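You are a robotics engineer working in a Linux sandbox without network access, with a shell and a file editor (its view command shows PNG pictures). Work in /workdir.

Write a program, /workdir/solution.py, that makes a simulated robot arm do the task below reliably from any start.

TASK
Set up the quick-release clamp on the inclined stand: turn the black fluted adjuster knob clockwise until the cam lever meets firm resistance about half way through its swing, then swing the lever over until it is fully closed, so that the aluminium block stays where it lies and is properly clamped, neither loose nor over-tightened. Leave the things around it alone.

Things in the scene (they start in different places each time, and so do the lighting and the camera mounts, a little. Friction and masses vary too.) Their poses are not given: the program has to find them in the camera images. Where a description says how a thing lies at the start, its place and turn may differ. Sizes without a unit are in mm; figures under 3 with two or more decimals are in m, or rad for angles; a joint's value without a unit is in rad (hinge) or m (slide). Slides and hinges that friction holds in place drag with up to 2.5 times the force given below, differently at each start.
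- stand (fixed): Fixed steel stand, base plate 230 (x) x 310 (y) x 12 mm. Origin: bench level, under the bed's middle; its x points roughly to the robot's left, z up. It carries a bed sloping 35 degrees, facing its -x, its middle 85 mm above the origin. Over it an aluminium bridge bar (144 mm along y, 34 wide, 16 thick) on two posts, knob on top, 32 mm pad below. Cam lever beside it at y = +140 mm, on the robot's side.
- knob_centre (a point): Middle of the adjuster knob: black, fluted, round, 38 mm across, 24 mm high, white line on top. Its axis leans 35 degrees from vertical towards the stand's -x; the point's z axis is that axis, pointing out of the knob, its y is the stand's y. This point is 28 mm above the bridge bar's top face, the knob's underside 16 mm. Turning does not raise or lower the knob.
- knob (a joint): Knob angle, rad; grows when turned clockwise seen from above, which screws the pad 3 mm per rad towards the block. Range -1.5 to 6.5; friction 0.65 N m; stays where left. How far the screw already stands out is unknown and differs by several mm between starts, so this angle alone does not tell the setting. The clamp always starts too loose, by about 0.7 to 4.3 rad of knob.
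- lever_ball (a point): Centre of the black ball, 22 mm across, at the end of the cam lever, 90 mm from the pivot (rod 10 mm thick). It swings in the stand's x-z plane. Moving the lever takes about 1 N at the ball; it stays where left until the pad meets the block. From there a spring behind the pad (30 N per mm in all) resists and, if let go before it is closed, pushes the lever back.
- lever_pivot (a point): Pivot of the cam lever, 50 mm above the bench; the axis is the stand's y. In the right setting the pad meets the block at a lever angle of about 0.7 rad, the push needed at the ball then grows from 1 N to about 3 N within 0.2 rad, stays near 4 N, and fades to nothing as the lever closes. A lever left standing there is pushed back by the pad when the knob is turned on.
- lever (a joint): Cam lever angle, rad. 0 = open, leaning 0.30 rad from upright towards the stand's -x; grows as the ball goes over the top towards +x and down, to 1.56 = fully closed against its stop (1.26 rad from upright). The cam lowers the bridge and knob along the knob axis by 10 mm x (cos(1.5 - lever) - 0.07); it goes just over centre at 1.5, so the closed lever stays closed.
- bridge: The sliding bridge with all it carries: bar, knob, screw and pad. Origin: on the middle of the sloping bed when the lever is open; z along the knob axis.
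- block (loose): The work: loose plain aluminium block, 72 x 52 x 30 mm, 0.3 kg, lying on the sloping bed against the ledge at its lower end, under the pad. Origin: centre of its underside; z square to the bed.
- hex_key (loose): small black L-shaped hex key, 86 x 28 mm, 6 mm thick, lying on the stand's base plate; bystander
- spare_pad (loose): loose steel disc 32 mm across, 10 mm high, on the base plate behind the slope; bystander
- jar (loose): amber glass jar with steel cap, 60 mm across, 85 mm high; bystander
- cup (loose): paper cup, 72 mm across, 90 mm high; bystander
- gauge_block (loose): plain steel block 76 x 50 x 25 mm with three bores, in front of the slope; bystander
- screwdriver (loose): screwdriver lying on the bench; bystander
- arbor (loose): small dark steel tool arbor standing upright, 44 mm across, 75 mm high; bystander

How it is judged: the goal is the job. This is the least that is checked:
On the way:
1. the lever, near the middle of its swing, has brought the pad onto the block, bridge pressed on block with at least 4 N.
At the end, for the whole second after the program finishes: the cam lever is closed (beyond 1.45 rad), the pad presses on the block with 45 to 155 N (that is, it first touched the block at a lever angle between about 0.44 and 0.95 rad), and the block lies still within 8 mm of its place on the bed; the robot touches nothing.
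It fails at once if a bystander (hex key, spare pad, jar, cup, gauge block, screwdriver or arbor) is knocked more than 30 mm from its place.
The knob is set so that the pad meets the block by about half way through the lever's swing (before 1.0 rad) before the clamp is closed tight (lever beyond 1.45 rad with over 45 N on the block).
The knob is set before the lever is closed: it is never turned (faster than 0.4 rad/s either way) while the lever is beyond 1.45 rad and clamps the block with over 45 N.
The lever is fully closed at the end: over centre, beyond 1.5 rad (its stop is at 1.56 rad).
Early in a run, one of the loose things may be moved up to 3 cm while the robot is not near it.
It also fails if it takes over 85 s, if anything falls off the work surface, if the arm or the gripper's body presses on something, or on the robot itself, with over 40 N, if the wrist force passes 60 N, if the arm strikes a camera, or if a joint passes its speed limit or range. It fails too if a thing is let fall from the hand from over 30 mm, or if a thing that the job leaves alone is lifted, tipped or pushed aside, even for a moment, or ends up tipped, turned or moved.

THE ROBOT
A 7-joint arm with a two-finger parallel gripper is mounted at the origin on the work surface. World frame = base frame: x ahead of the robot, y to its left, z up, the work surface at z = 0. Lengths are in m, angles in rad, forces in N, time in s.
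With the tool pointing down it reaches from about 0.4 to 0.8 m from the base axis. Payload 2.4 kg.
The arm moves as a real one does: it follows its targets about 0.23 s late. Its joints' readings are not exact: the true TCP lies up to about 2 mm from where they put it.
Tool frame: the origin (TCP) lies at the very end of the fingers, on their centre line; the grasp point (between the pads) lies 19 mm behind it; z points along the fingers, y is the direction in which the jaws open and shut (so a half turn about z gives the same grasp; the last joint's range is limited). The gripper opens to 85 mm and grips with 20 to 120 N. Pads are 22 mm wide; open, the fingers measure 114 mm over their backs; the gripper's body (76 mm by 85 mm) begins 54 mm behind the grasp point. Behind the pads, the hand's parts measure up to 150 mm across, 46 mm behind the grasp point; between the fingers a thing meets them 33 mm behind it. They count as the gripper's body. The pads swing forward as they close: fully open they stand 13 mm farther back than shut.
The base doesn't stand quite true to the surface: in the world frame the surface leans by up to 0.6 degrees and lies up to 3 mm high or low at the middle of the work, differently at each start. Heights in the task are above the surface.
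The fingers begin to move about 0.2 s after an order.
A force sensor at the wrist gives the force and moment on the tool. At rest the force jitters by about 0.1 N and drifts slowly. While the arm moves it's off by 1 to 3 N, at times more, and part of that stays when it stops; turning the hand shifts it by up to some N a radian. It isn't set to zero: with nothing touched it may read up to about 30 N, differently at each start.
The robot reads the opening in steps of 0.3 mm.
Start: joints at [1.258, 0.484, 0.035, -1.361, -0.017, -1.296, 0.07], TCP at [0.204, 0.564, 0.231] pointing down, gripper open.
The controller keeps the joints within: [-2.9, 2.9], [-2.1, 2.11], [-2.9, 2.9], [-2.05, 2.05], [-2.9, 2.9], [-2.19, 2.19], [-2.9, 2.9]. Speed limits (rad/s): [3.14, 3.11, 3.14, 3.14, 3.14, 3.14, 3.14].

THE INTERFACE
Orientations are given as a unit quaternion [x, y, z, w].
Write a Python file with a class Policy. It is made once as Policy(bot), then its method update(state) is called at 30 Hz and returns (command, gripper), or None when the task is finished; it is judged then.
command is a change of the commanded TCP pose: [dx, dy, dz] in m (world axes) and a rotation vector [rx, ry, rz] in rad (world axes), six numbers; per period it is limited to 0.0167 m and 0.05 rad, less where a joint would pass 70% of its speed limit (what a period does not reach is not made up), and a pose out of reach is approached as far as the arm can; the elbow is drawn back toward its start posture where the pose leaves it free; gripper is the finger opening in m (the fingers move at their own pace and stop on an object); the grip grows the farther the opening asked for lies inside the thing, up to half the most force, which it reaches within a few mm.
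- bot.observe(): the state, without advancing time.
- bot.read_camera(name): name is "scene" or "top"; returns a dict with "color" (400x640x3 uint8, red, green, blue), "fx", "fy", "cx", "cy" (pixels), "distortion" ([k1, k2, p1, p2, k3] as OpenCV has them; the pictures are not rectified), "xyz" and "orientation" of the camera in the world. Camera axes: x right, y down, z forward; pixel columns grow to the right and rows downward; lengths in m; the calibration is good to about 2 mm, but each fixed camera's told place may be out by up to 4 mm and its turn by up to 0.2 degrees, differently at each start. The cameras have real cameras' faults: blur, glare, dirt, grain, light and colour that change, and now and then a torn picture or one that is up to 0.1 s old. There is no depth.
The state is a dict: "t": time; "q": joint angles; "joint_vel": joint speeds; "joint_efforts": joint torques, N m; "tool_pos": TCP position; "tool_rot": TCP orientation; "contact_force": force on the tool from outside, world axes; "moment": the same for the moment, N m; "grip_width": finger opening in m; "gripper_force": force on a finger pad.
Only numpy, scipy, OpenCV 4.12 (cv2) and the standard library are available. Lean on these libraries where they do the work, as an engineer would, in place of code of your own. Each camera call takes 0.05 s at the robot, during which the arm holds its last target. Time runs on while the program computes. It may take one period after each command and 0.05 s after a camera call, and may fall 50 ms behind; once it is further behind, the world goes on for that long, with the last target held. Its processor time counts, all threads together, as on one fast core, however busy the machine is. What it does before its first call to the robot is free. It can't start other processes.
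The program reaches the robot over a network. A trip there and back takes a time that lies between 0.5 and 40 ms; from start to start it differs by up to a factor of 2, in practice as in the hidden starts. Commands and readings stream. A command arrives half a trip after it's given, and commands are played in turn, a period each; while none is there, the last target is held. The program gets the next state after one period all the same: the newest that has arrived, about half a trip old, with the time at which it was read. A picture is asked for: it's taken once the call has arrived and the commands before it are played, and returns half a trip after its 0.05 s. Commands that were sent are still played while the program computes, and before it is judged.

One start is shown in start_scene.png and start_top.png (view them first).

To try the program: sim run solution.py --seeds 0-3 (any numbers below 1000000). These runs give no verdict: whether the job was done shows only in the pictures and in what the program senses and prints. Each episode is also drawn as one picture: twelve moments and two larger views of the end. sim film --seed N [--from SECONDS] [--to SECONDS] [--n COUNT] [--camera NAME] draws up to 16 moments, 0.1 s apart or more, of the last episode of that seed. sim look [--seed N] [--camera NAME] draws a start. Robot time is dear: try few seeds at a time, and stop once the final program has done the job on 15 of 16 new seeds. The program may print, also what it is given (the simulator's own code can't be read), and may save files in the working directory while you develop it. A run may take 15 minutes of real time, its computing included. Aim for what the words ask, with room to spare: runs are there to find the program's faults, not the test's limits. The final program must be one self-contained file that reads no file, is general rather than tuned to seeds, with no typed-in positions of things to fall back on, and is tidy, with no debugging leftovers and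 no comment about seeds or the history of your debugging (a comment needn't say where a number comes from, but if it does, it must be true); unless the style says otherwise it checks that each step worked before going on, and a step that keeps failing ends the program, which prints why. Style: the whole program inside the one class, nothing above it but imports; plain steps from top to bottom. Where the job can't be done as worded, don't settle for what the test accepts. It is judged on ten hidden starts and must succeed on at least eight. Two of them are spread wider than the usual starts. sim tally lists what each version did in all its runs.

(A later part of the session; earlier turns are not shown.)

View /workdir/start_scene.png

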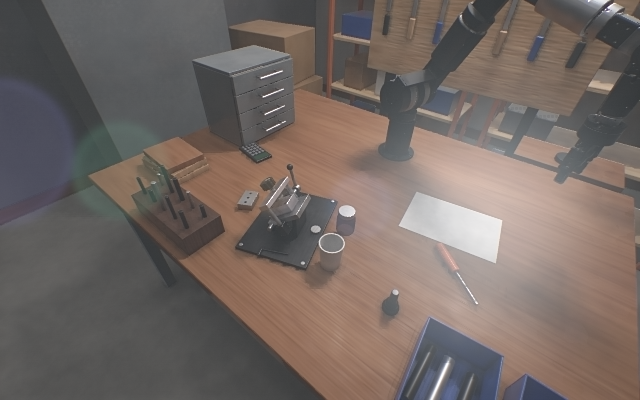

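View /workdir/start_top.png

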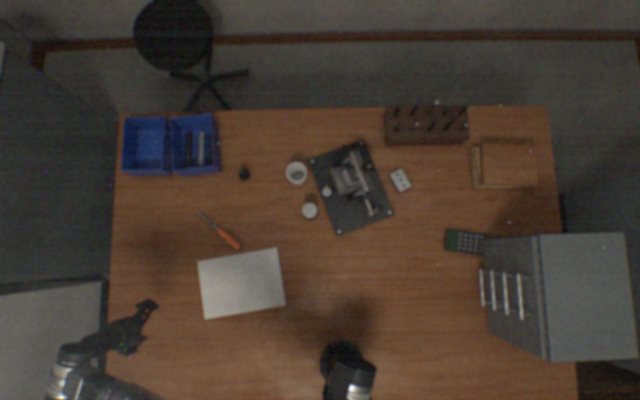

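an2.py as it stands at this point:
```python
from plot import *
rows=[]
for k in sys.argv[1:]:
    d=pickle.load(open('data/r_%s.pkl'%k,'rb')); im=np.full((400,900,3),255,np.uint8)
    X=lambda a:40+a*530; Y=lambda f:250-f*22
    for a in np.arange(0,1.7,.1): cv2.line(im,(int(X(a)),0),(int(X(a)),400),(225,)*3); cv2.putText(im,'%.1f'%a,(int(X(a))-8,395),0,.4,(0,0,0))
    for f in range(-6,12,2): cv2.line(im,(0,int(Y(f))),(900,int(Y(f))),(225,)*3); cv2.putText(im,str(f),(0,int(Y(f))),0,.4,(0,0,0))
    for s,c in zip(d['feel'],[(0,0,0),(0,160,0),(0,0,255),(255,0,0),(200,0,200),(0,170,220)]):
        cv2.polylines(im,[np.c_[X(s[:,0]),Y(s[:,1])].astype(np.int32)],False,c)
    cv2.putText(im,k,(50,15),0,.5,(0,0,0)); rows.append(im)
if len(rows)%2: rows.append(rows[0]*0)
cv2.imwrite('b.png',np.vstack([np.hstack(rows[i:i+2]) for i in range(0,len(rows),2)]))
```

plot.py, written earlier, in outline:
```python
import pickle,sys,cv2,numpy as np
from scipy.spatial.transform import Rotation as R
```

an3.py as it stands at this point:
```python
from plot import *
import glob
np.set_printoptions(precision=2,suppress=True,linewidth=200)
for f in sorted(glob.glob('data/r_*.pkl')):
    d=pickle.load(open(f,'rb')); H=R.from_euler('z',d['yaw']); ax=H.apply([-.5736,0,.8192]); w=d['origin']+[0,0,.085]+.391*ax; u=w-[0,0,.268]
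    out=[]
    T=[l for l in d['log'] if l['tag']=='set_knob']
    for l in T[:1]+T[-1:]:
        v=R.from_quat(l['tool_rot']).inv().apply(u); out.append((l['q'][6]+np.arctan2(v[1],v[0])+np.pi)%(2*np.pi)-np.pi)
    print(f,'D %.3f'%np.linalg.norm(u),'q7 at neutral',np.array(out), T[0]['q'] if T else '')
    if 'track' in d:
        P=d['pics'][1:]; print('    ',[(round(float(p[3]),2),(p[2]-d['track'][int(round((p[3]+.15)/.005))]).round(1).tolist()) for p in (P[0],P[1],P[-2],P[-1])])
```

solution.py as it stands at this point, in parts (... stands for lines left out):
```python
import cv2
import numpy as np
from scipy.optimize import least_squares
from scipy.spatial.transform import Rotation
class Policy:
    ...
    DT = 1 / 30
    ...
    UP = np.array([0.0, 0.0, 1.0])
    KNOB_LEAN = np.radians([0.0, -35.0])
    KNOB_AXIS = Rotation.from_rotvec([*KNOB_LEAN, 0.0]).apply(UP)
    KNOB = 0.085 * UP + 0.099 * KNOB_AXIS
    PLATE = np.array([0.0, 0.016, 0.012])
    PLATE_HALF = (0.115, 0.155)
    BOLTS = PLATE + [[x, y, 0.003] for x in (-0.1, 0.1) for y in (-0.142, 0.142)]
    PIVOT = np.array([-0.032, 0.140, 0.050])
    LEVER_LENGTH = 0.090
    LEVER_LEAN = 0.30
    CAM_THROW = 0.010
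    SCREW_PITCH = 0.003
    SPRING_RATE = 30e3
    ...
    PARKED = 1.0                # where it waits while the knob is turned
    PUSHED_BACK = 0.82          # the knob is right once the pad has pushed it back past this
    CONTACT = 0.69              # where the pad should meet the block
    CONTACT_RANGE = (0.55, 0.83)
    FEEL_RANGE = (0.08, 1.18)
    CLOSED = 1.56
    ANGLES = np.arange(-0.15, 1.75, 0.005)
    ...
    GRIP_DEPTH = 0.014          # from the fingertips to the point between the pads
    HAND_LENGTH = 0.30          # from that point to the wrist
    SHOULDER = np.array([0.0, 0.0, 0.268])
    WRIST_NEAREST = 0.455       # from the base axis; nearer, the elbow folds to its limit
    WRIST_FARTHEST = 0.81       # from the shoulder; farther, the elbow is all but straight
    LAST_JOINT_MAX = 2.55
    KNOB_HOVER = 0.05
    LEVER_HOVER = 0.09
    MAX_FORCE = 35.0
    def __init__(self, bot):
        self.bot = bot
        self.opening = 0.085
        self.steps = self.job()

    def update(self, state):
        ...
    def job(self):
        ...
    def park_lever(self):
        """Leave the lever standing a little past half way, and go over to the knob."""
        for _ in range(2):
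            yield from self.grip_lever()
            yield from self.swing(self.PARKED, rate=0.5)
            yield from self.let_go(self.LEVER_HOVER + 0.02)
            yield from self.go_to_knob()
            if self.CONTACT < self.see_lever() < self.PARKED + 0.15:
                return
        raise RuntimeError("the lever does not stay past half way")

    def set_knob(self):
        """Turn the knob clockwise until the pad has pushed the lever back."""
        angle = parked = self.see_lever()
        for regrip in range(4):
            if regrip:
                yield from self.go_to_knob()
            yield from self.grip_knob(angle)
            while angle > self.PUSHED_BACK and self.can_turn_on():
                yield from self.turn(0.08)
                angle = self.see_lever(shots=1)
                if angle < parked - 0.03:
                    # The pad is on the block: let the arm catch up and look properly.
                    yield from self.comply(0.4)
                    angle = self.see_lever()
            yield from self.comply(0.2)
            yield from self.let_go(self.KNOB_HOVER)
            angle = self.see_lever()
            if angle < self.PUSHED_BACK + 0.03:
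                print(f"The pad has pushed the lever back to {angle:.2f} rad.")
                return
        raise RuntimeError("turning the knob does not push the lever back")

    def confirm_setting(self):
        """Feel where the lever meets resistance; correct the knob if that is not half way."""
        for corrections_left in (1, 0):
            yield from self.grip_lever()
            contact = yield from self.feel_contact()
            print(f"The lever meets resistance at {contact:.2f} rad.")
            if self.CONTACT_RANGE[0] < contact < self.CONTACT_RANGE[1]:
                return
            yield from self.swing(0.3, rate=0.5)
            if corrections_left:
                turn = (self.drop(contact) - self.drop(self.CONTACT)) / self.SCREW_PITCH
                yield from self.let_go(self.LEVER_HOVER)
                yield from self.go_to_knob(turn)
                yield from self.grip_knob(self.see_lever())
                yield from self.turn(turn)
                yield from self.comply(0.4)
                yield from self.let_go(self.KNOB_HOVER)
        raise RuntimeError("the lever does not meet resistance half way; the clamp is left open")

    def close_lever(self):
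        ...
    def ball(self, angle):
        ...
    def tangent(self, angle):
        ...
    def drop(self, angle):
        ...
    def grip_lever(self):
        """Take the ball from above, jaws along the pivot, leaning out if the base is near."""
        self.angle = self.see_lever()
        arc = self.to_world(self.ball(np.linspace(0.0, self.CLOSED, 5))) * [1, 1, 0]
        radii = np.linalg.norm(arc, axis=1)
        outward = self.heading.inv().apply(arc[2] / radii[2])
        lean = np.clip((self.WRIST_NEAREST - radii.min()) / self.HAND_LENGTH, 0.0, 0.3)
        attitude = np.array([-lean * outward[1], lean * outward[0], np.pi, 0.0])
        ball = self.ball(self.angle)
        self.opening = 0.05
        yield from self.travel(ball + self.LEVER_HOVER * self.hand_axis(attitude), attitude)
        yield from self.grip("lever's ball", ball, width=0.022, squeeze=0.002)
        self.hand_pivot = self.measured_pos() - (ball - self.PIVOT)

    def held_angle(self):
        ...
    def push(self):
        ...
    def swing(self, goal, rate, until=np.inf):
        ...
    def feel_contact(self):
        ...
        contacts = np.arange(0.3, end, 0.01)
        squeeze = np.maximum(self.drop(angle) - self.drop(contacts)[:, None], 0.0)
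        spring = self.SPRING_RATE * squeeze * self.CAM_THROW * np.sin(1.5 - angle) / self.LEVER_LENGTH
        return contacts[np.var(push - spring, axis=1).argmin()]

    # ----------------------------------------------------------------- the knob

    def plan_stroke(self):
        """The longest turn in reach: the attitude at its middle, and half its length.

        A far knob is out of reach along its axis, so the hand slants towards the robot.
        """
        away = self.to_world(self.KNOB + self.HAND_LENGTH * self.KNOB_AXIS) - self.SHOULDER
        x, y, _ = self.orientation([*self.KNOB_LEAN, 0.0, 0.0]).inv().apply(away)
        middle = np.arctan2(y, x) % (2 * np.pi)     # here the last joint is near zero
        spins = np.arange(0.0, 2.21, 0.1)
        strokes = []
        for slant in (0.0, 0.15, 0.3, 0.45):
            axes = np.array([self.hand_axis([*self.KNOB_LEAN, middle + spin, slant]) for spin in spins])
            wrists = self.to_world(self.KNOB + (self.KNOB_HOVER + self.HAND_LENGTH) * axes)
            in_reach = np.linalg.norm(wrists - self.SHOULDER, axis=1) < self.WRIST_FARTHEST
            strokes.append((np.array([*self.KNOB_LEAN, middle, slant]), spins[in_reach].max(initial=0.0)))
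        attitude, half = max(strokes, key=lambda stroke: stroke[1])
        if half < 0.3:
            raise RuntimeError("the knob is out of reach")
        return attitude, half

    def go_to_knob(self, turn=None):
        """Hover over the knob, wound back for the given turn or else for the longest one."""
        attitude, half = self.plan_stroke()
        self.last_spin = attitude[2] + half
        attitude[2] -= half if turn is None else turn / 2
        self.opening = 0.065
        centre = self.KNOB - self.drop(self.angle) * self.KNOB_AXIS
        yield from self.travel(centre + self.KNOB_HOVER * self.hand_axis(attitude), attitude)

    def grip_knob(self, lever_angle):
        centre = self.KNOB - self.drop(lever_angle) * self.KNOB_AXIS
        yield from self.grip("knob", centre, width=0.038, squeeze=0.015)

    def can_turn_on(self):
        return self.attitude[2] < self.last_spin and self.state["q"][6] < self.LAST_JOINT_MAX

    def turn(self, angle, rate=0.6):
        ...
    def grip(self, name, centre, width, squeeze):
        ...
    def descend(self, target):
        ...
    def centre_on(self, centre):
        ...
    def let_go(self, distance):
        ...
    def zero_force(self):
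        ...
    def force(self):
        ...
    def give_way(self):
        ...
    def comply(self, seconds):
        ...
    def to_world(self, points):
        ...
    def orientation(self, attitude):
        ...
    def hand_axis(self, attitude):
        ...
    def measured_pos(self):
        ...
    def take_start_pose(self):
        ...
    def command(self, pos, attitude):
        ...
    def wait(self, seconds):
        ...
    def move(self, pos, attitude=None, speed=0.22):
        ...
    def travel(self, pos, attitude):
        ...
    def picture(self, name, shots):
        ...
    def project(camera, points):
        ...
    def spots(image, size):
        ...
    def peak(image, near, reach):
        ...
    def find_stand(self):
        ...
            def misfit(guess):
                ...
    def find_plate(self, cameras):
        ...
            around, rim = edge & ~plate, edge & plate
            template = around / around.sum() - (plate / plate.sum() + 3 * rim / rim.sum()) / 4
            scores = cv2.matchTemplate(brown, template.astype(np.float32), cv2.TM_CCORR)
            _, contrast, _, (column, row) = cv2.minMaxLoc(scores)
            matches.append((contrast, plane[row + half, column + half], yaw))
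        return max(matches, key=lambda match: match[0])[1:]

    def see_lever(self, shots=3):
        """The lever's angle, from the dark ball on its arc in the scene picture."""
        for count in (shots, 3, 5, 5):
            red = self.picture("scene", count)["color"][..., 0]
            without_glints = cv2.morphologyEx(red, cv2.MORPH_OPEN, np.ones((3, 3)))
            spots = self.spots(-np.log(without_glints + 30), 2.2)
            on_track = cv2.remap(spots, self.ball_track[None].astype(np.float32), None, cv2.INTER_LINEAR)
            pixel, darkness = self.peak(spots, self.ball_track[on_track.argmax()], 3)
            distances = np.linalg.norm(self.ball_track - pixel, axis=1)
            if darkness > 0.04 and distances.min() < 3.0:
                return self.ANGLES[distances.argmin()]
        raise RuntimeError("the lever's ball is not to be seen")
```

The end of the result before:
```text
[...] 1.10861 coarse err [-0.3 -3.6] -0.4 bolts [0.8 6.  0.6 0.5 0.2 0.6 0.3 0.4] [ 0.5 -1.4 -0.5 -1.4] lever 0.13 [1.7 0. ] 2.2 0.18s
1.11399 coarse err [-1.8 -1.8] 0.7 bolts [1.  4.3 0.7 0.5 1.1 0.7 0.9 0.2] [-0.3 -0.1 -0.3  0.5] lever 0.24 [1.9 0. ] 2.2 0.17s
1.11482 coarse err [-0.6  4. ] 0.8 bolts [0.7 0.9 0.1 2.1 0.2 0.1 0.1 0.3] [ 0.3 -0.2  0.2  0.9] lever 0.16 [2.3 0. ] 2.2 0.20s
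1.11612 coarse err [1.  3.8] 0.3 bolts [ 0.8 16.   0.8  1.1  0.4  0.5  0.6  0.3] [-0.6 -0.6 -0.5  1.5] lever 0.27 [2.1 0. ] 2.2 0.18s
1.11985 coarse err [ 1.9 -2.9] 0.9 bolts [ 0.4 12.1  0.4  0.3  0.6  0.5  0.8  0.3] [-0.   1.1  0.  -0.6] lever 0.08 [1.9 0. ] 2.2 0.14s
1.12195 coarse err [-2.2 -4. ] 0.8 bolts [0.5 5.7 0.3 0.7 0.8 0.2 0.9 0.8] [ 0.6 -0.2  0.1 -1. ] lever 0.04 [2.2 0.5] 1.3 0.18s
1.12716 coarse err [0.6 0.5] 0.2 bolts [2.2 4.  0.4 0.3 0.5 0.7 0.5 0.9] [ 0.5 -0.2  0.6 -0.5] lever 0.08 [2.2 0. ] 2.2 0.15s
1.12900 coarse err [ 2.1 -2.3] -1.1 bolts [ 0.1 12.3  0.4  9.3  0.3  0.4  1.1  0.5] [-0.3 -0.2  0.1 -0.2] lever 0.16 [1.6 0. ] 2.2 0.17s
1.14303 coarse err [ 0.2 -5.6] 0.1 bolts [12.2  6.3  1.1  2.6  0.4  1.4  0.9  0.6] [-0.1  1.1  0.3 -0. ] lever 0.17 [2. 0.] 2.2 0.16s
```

```bash
cd /workdir; cat solution.py wrap.txt > dbg.py; sim run dbg.py --seeds 9,11,25,42,22,40 | tee out.txt; python3 an2.py $(grep -o 'key [0-9.]*' out.txt | cut -c5-)
```

View /workdir/b.png

```text
seed 9: ran (53.42 s, 0.08 s of it while the program computed)
  peaks (forces smoothed over 0.04 s; joint_speed as a share of its limit): {'wrist_N': 18.06, 'joint_speed': 0.48}
  printed:
      t 8.9 lever's ball w 0.0204 F 21 off [-0.  -1.2  1.1] att [0.   0.   3.14 0.  ] q7 0.84
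      t 18.3 knob w 0.0364 F 61 off [ 0.  -1.3  0.9] att [ 0.   -0.61  0.97  0.45] q7 -1.27
      t 31.5 knob w 0.0364 F 62 off [-0.1 -1.3  1. ] att [ 0.   -0.61  0.97  0.45] q7 -1.26
    The pad has pushed the lever back to 0.80 rad.
      t 42.1 lever's ball w 0.0204 F 21 off [ 0.2 -1.1  0.9] att [ 0.    0.    3.14 -0.  ] q7 0.95
    The lever meets resistance at 0.71 rad.
    The lever stands at 1.58 rad.
    The clamp is set and closed.
    seen off max 1.4 dark min 0.28 key 1.12195 origin [ 0.666 -0.047 -0.002] yaw 117 q4 -1.79 -0.74 q6 -1.71 q7 -1.27 1.20
seed 11: ran (42.25 s)
  peaks (forces smoothed over 0.04 s; joint_speed as a share of its limit): {'wrist_N': 17.67, 'joint_speed': 0.54}
  printed:
      t 8.1 lever's ball w 0.0204 F 20 off [ 0.4 -2.8  0.9] att [ 0.12 -0.    3.14  0.  ] q7 1.43
      t 18.3 knob w 0.0364 F 61 off [ 0.3 -3.3  1.1] att [ 0.   -0.61 -0.43  0.  ] q7 -2.46
    The pad has pushed the lever back to 0.78 rad.
      t 30.9 lever's ball w 0.0204 F 20 off [ 0.7 -2.5  1.1] att [ 0.11 -0.    3.14  0.  ] q7 1.58
    The lever meets resistance at 0.67 rad.
    The lever stands at 1.61 rad.
    The clamp is set and closed.
    seen off max 1.4 dark min 0.31 key 1.10080 origin [ 0.56  -0.038 -0.001] yaw 87 q4 -1.94 -1.30 q6 -1.42 q7 -2.46 1.71
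seed 25: ran (47.65 s, 0.06 s of it while the program computed)
  peaks (forces smoothed over 0.04 s; joint_speed as a share of its limit): {'wrist_N': 17.54, 'joint_speed': 0.46}
  printed:
      t 9.1 lever's ball w 0.0204 F 21 off [-0.2 -4.2  1.3] att [ 0.04 -0.03  3.14  0.  ] q7 0.79
      t 19.2 knob w 0.0364 F 62 off [ 0.  -4.3  1.6] att [ 0.   -0.61 -0.01  0.  ] q7 -2.24
    The pad has pushed the lever back to 0.80 rad.
      t 36.2 lever's ball w 0.0204 F 21 off [ 0.3 -4.   0.9] att [ 0.03 -0.03  3.14  0.  ] q7 0.95
    The lever meets resistance at 0.70 rad.
    The lever stands at 1.57 rad.
    The clamp is set and closed.
    seen off max 0.9 dark min 0.10 key 1.12212 origin [ 0.552 -0.206 -0.002] yaw 101 q4 -1.96 -0.87 q6 -1.81 q7 -2.24 1.50
seed 42: ran (54.03 s, 0.07 s of it while the program computed)
  peaks (forces smoothed over 0.04 s; joint_speed as a share of its limit): {'wrist_N': 17.43, 'joint_speed': 0.49}
  printed:
      t 8.5 lever's ball w 0.0204 F 20 off [-0.2  1.6  0.3] att [0.   0.   3.14 0.  ] q7 1.03
      t 18.1 knob w 0.0364 F 60 off [1.5 4.6 1.6] att [ 0.   -0.61  0.73  0.45] q7 -1.39
      t 32.0 knob w 0.0364 F 61 off [1.8 4.3 1.6] att [ 0.   -0.61  0.73  0.45] q7 -1.39
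    The pad has pushed the lever back to 0.80 rad.
      t 42.9 lever's ball w 0.0204 F 21 off [2.  2.2 1.5] att [ 0.    0.    3.14 -0.  ] q7 1.15
    The lever meets resistance at 0.73 rad.
    The lever stands at 1.58 rad.
    The clamp is set and closed.
    seen off max 1.1 dark min 0.18 key 1.10955 origin [0.686 0.024 0.002] yaw 114 q4 -1.73 -0.71 q6 -1.69 q7 -1.39 1.36
seed 22: ran (54.67 s)
  peaks (forces smoothed over 0.04 s; joint_speed as a share of its limit): {'wrist_N': 16.89, 'joint_speed': 0.49}
  printed:
      t 8.8 lever's ball w 0.0204 F 20 off [-0.2 -2.5  1. ] att [0.   0.   3.14 0.  ] q7 0.86
      t 18.2 knob w 0.0364 F 61 off [-0.7 -3.   0.4] att [ 0.   -0.61  0.76  0.45] q7 -1.46
      t 32.8 knob w 0.0364 F 62 off [-0.7 -3.1  0.4] att [ 0.   -0.61  0.76  0.45] q7 -1.45
    The pad has pushed the lever back to 0.78 rad.
      t 43.5 lever's ball w 0.0204 F 20 off [-0.5 -2.5  0.3] att [ 0.    0.    3.14 -0.  ] q7 0.96
    The lever meets resistance at 0.67 rad.
    The lever stands at 1.58 rad.
    The clamp is set and closed.
    seen off max 0.5 dark min 0.20 key 1.12478 origin [ 0.641 -0.089 -0.001] yaw 112 q4 -1.84 -0.71 q6 -1.79 q7 -1.46 1.39
seed 40: ran (43.15 s)
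  peaks (forces smoothed over 0.04 s; joint_speed as a share of its limit): {'wrist_N': 18.86, 'joint_speed': 0.57}
  printed:
      t 8.2 lever's ball w 0.0204 F 21 off [-0.   0.2  0.2] att [ 0.11 -0.    3.14  0.  ] q7 1.39
      t 18.7 knob w 0.0367 F 61 off [ 0.2 -1.4  0.8] att [ 0.   -0.61 -0.42  0.  ] q7 -2.45
    The pad has pushed the lever back to 0.76 rad.
      t 32.3 lever's ball w 0.0204 F 21 off [0.6 0.7 0.9] att [ 0.11 -0.    3.14  0.  ] q7 1.59
    The lever meets resistance at 0.63 rad.
    The lever stands at 1.54 rad.
    The clamp is set and closed.
    seen off max 1.0 dark min 0.20 key 1.13572 origin [ 0.56  -0.03  -0.001] yaw 88 q4 -1.96 -1.30 q6 -1.43 q7 -2.45 1.70
seed 9 drawn, picture: /workdir/pics/film_27_9.png
seed 11 drawn, picture: /workdir/pics/film_27_11.png
seed 22 drawn, picture: /workdir/pics/film_27_22.png
seed 25 drawn, picture: /workdir/pics/film_27_25.png
seed 40 drawn, picture: /workdir/pics/film_27_40.png
seed 42 drawn, picture: /workdir/pics/film_27_42.png
6 run
```

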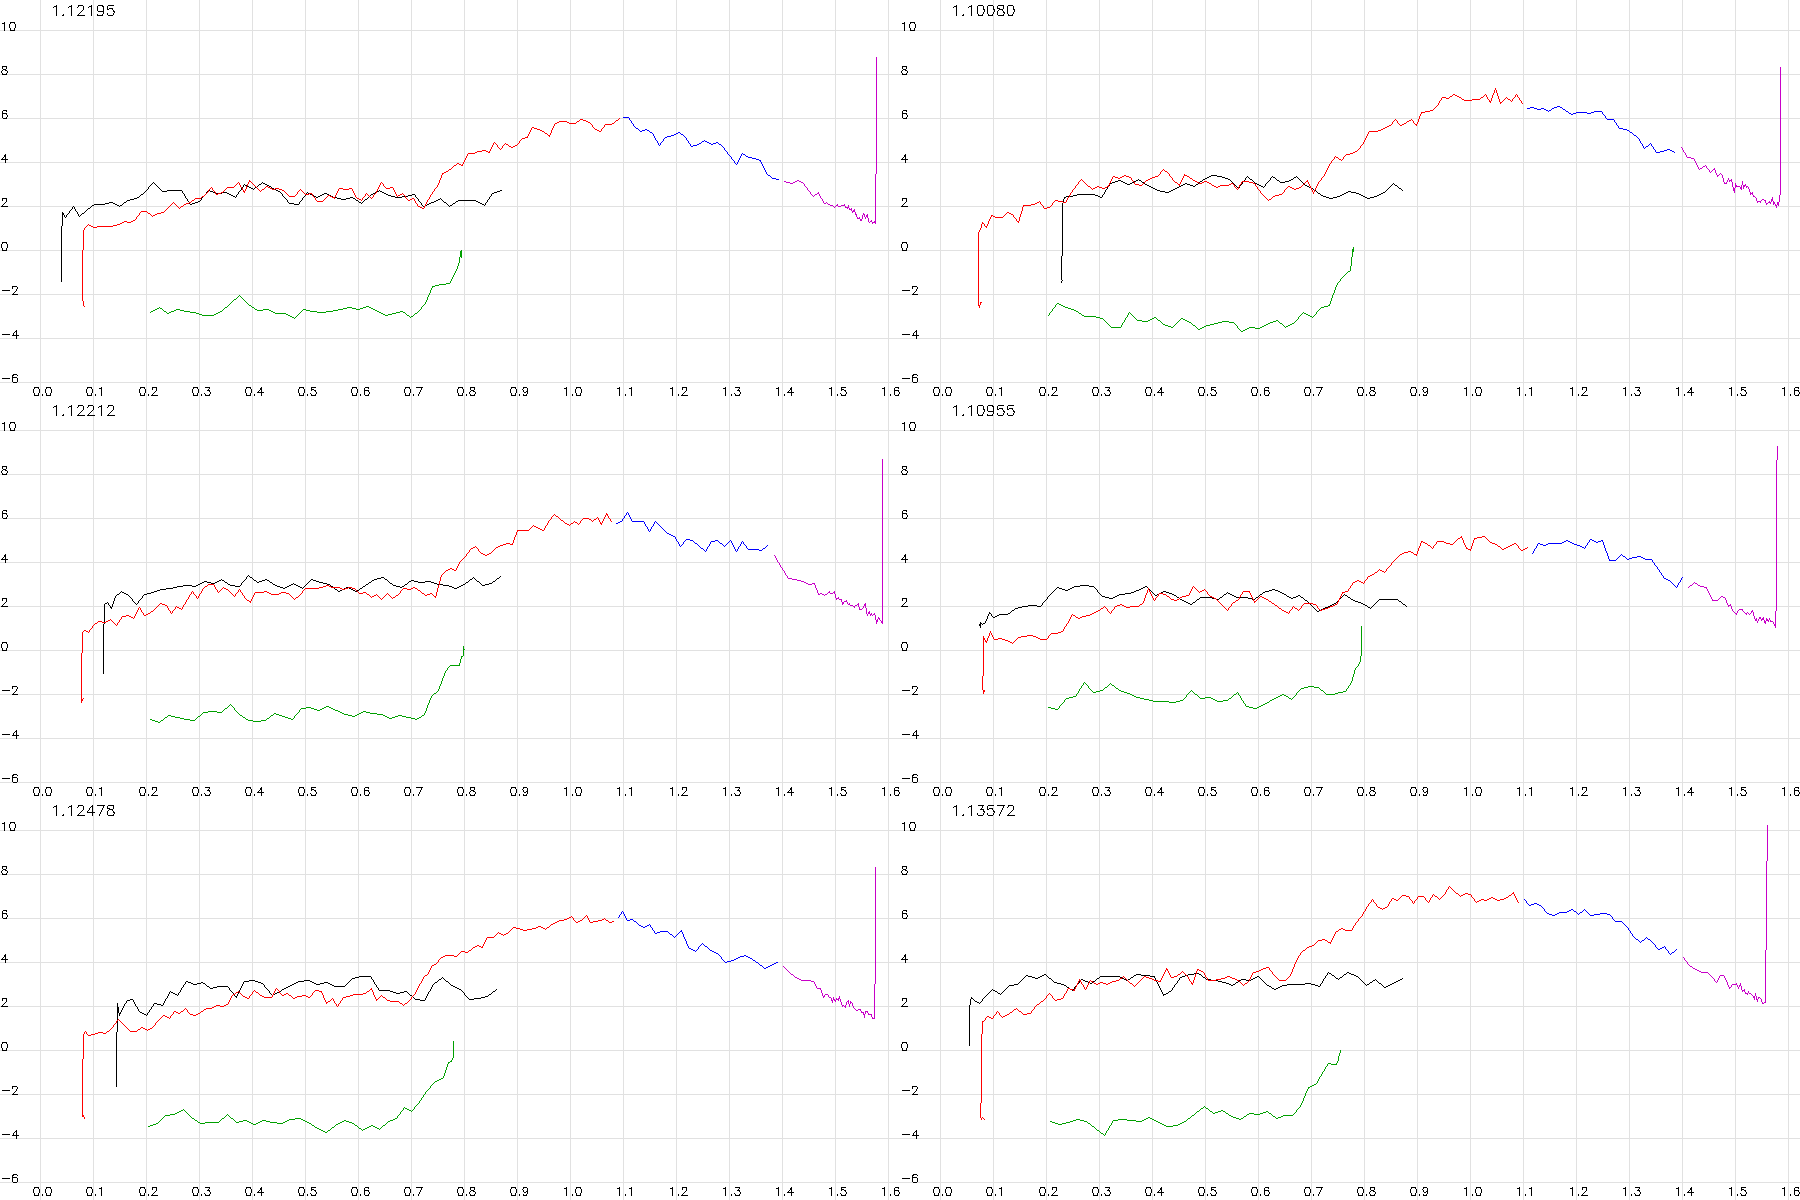

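```bash
cd /workdir; python3 - <<'E'
from plot import *
import glob
rows=[]
for f in sorted(glob.glob('data/r_*.pkl')):
    d=pickle.load(open(f,'rb'))
    if 'track' not in d: continue
    L=d['log']; i=[k for k,l in enumerate(L) if l['tag']=='set_knob']
    if not i: continue
    ax=R.from_euler('z',d['yaw']).apply([-.5736,0,.8192])
    print(f,'knob torque %.2f'%((np.mean([l['moment'] for l in L[i[0]+15:i[0]+25]],0)-L[i[0]-50]['moment'])@ax))
    P=d['pics'][1:]; sel=[P[k] for k in (0,1,len(P)//3,len(P)//2,-6,-4,-3,-2,-1)]+[min(P,key=lambda p:p[4])]
    rows.append(np.hstack([cv2.putText(cv2.resize(p[7][...,::-1],(150,150),interpolation=cv2.INTER_CUBIC),'%.2f %.2f'%(p[3],p[4]),(2,12),0,.45,(0,255,0)) for p in sel]))
cv2.imwrite('a.png',np.vstack(rows))
E
sim film --seed 25 --from 8 --to 46 --n 12 --camera scene
```

View /workdir/a.png

View /workdir/pics/film_27_25.png

```text
data/r_1.10000.pkl knob torque 0.66
data/r_1.10080.pkl knob torque 0.67
data/r_1.10955.pkl knob torque 0.84
data/r_1.11399.pkl knob torque 0.79
data/r_1.11482.pkl knob torque 0.59
data/r_1.12195.pkl knob torque 0.22
data/r_1.12212.pkl knob torque 0.66
data/r_1.12478.pkl knob torque 0.11
data/r_1.12900.pkl knob torque 0.63
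data/r_1.13572.pkl knob torque 0.62
data/r_1.14303.pkl knob torque 0.61
picture: /workdir/pics/part_0_25.png
```

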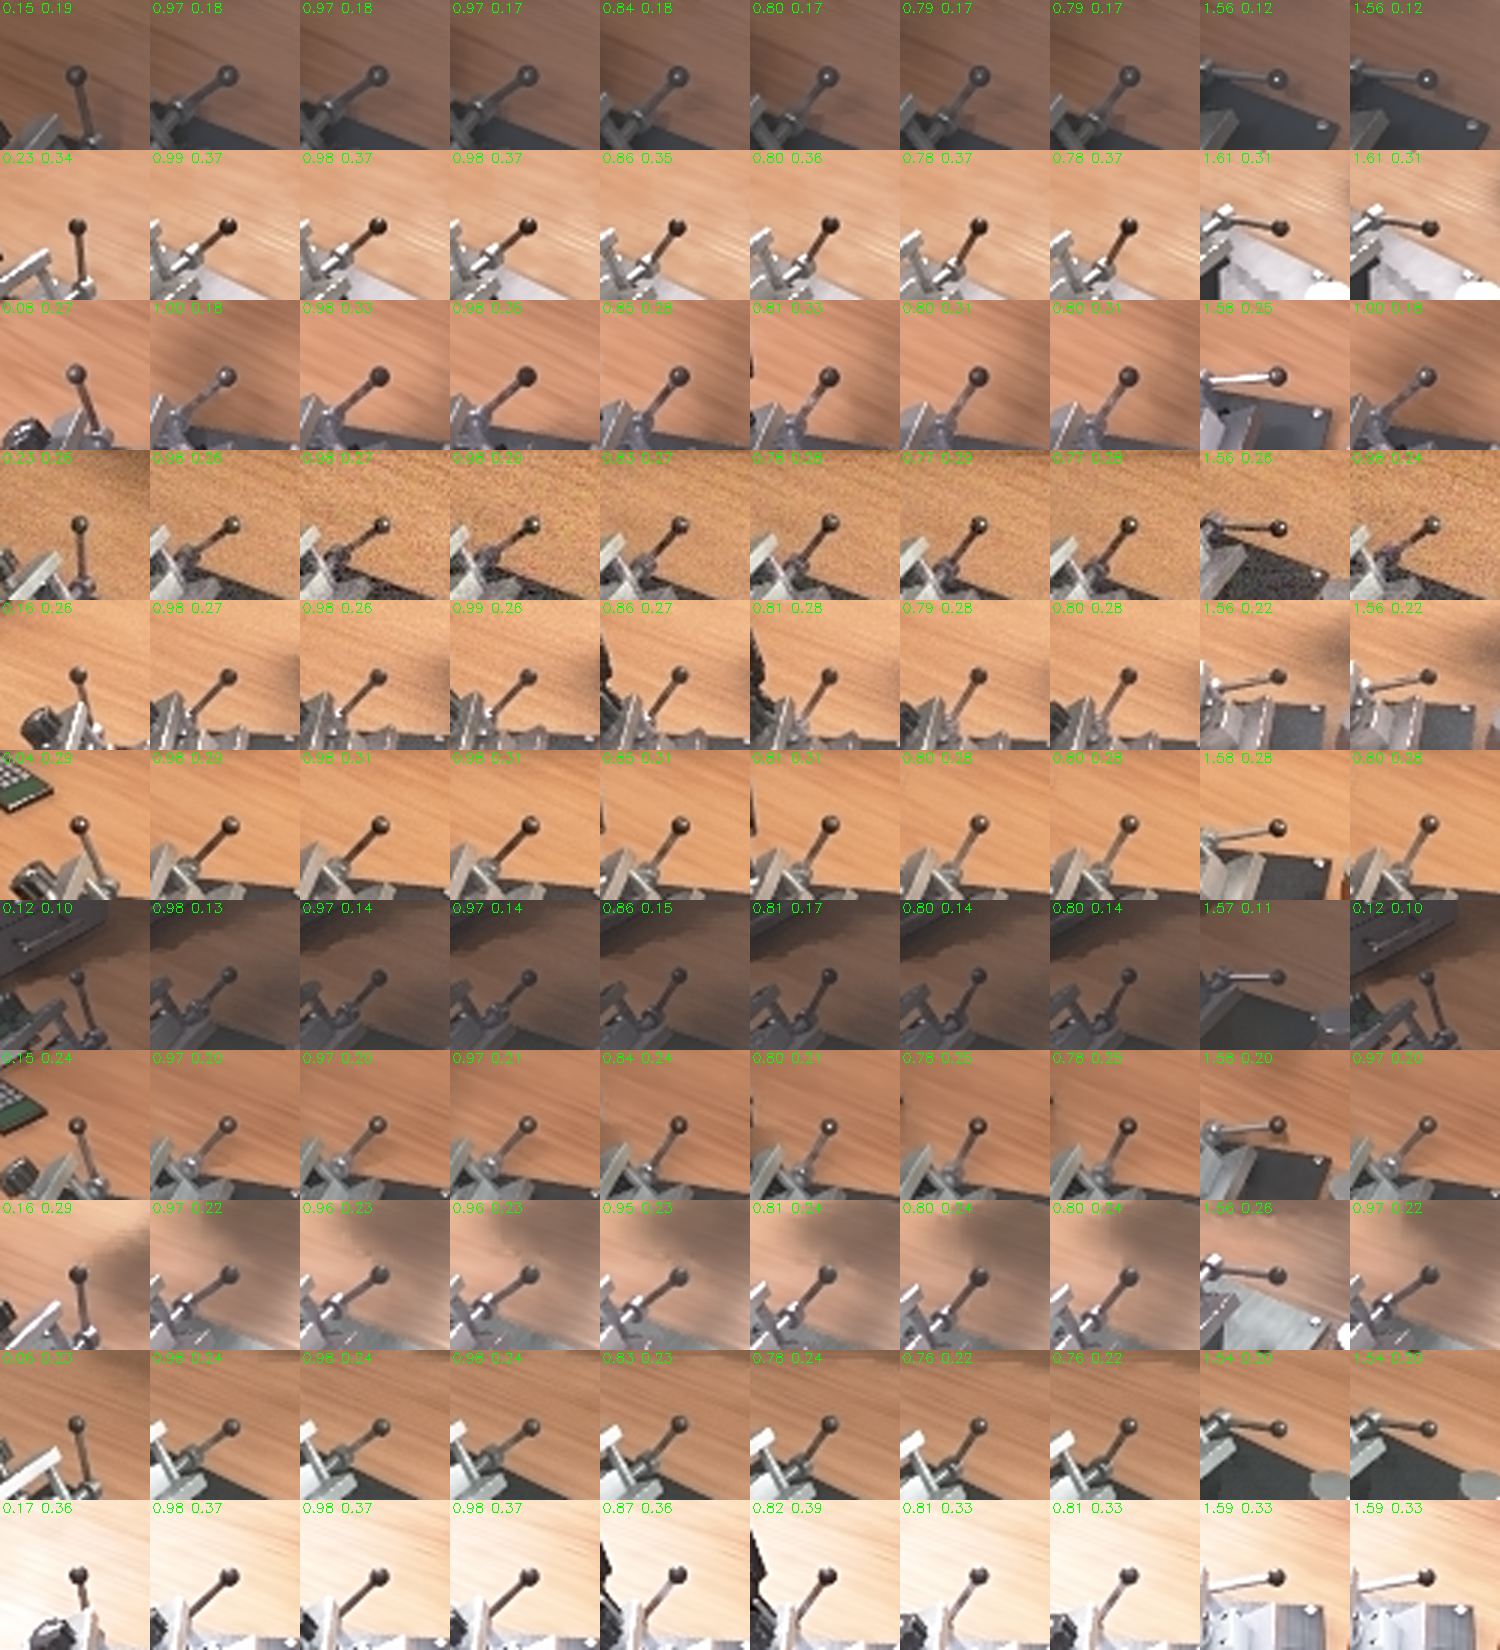

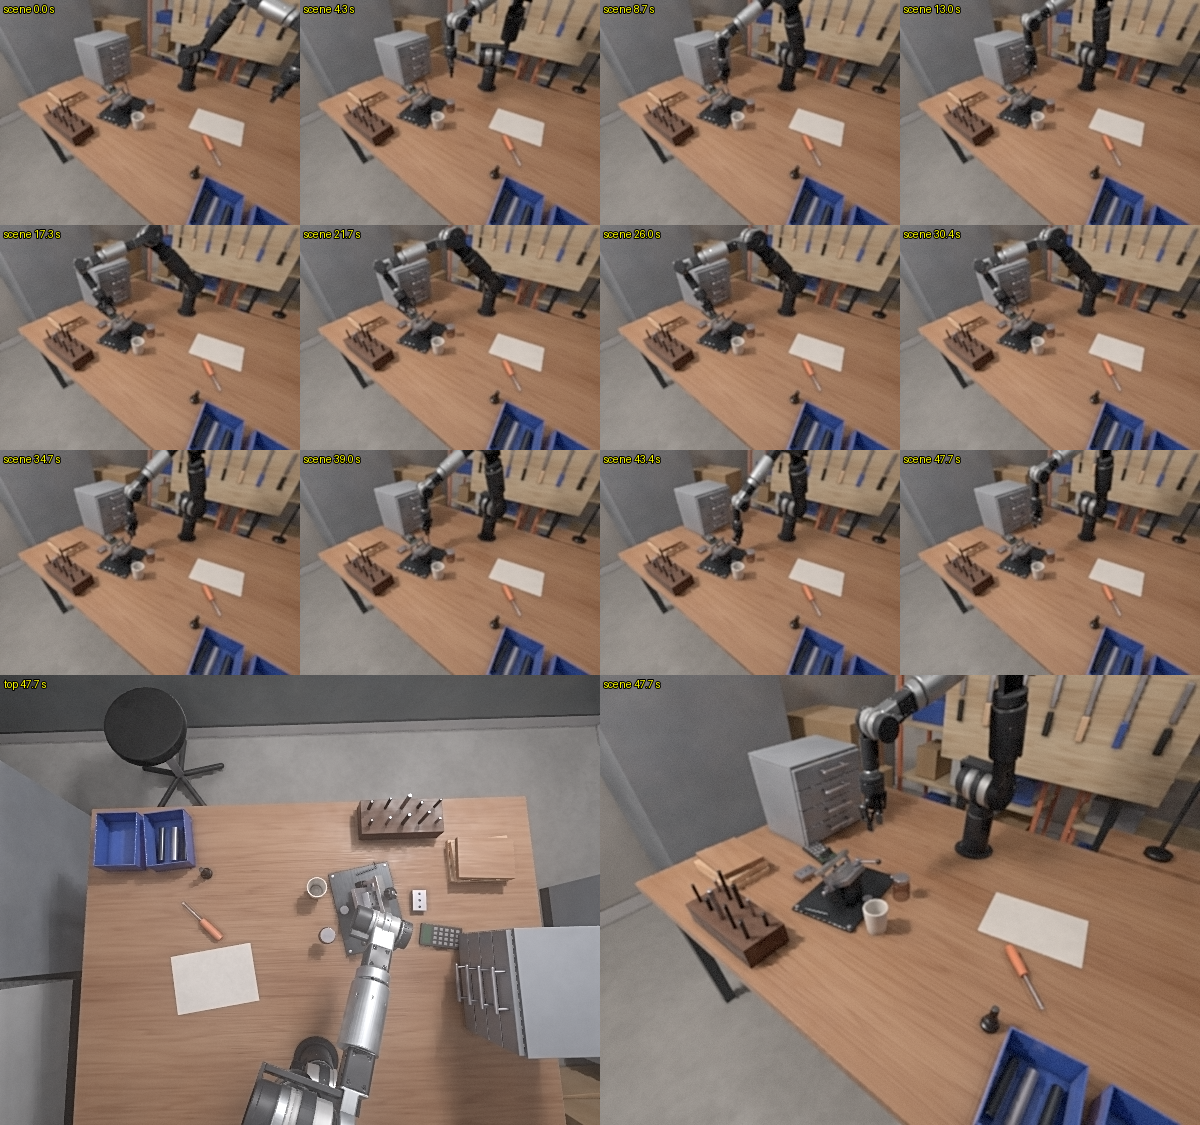

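```bash
cd /workdir; python3 - <<'E'
s=open('solution.py').read()
def rep(a,b):
    global s
    assert s.count(a)==1,a; s=s.replace(a,b)
a=s.index("    def see_lever")
s=s[:a]+'''    def see_lever(self, shots=3):
        """The lever's angle, from the dark ball in the scene picture.

        The ball is looked for near where it was last, and failing that along its whole arc.
        """
        for count, window in ((shots, 0.4), (3, 0.4), (5, np.inf)):
            red = self.picture("scene", count)["color"][..., 0]
            without_glints = cv2.morphologyEx(red, cv2.MORPH_OPEN, np.ones((3, 3)))
            spots = self.spots(-np.log(without_glints + 30), 2.2)
            track = self.ball_track[abs(self.ANGLES - self.angle) < window]
            on_track = cv2.remap(spots, track[None].astype(np.float32), None, cv2.INTER_LINEAR)
            pixel, darkness = self.peak(spots, track[on_track.argmax()], 3)
            distances = np.linalg.norm(self.ball_track - pixel, axis=1)
            if darkness > 0.04 and distances.min() < 3.0:
                self.angle = self.ANGLES[distances.argmin()]
                return self.angle
        raise RuntimeError("the lever's ball is not to be seen")
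'''
rep("        self.opening = 0.085\n","        self.opening = 0.085\n        self.angle = 0.2        # the lever's, as last seen or moved to; it starts nearly open\n")
rep("        self.angle = self.see_lever()\n        arc","        ball = self.ball(self.see_lever())\n        arc")
rep("        ball = self.ball(self.angle)\n","")
rep("        angle = parked = self.see_lever()\n","        parked = self.angle\n")
rep("self.grip_knob(angle)","self.grip_knob()")
rep("while angle > self.PUSHED_BACK and","while self.angle > self.PUSHED_BACK and")
rep("                angle = self.see_lever(shots=1)\n                if angle < parked","                if self.see_lever(shots=1) < parked")
rep("                    angle = self.see_lever()\n","                    self.see_lever()\n")
rep('''            angle = self.see_lever()
            if angle < self.PUSHED_BACK + 0.03:
                print(f"The pad has pushed the lever back to {angle:.2f} rad.")''','''            if self.see_lever() < self.PUSHED_BACK + 0.03:
                print(f"The pad has pushed the lever back to {self.angle:.2f} rad.")''')
rep("self.grip_knob(self.see_lever())","self.grip_knob()")
rep('''        centre = self.KNOB - self.drop(self.angle) * self.KNOB_AXIS
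        yield from self.travel(centre +''','''        yield from self.travel(self.knob() +''')
rep('''    def grip_knob(self, lever_angle):
        centre = self.KNOB - self.drop(lever_angle) * self.KNOB_AXIS
        yield from self.grip("knob", centre,''','''    def grip_knob(self):
        yield from self.grip("knob", self.knob(),''')
rep("    def plan_stroke(self):",'''    def knob(self):
        """The knob's middle, which sinks with the bridge."""
        return self.KNOB - self.drop(self.angle) * self.KNOB_AXIS

    def plan_stroke(self):''')
open('solution.py','w').write(s)
E
cat solution.py wrap.txt > dbg.py
(cat dbg.py; echo "    PUSHED_BACK=1.2") > loose.py; (cat dbg.py; echo "    PUSHED_BACK=0.55") > tight.py
sim run loose.py --seeds 0; sim run tight.py --seeds 1; python3 an2.py 1.10861 1.11612
```

View /workdir/b.png

```text
seed 0: ran (59.83 s, 0.06 s of it while the program computed)
  peaks (forces smoothed over 0.04 s; joint_speed as a share of its limit): {'wrist_N': 20.94, 'joint_speed': 0.58}
  printed:
      t 8.1 lever's ball w 0.0204 F 21 off [ 0.4 -2.7  0.9] att [0.11 0.02 3.14 0.  ] q7 1.55
      t 18.4 knob w 0.0364 F 61 off [ 0.6 -4.   1.4] att [ 0.   -0.61 -0.52  0.  ] q7 -2.49
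    The pad has pushed the lever back to 0.99 rad.
      t 27.6 lever's ball w 0.0204 F 20 off [ 1.3 -2.5  1.5] att [0.1  0.01 3.14 0.  ] q7 1.74
    The lever meets resistance at 1.08 rad.
      t 41.8 knob w 0.0364 F 61 off [ 1.3 -2.7  1.6] att [-0.   -0.61  1.31  0.  ] q7 -0.68
      t 50.0 lever's ball w 0.0204 F 20 off [ 2.  -2.8  2. ] att [0.11 0.02 3.14 0.  ] q7 1.67
    The lever meets resistance at 0.78 rad.
    The lever stands at 1.55 rad.
    The clamp is set and closed.
    seen off max 1.2 dark min 0.16 key 1.10861 origin [0.565 0.016 0.001] yaw 86 q4 -1.92 -1.30 q6 -1.38 q7 -2.49 1.85
seed 0 drawn, picture: /workdir/pics/film_28_0.png
1 run
seed 1: ran (65.12 s, 0.05 s of it while the program computed)
  peaks (forces smoothed over 0.04 s; joint_speed as a share of its limit): {'wrist_N': 18.81, 'joint_speed': 0.44}
  printed:
      t 8.2 lever's ball w 0.0204 F 21 off [0.  0.9 1.2] att [ 0.01 -0.01  3.14  0.  ] q7 0.93
      t 17.9 knob w 0.0367 F 62 off [-0.2  1.1  1.7] att [ 0.   -0.61 -0.09  0.  ] q7 -2.26
    The pad has pushed the lever back to 0.51 rad.
      t 34.7 lever's ball w 0.0204 F 21 off [0.1 1.2 0.8] att [ 0.02 -0.01  3.14  0.  ] q7 0.99
    The lever meets resistance at 0.44 rad.
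      t 47.0 knob w 0.0367 F 61 off [-0.5  1.6  0.9] att [-0.   -0.61  2.44  0.  ] q7 0.25
      t 55.2 lever's ball w 0.0204 F 21 off [-0.   1.   0.8] att [ 0.02 -0.01  3.14  0.  ] q7 0.97
    The lever meets resistance at 0.69 rad.
    The lever stands at 1.58 rad.
    The clamp is set and closed.
    seen off max 1.7 dark min 0.20 key 1.11612 origin [ 0.597  0.038 -0.003] yaw 120 q4 -1.96 -0.90 q6 -1.76 q7 -2.26 1.14
seed 1 drawn, picture: /workdir/pics/film_29_1.png
1 run
```

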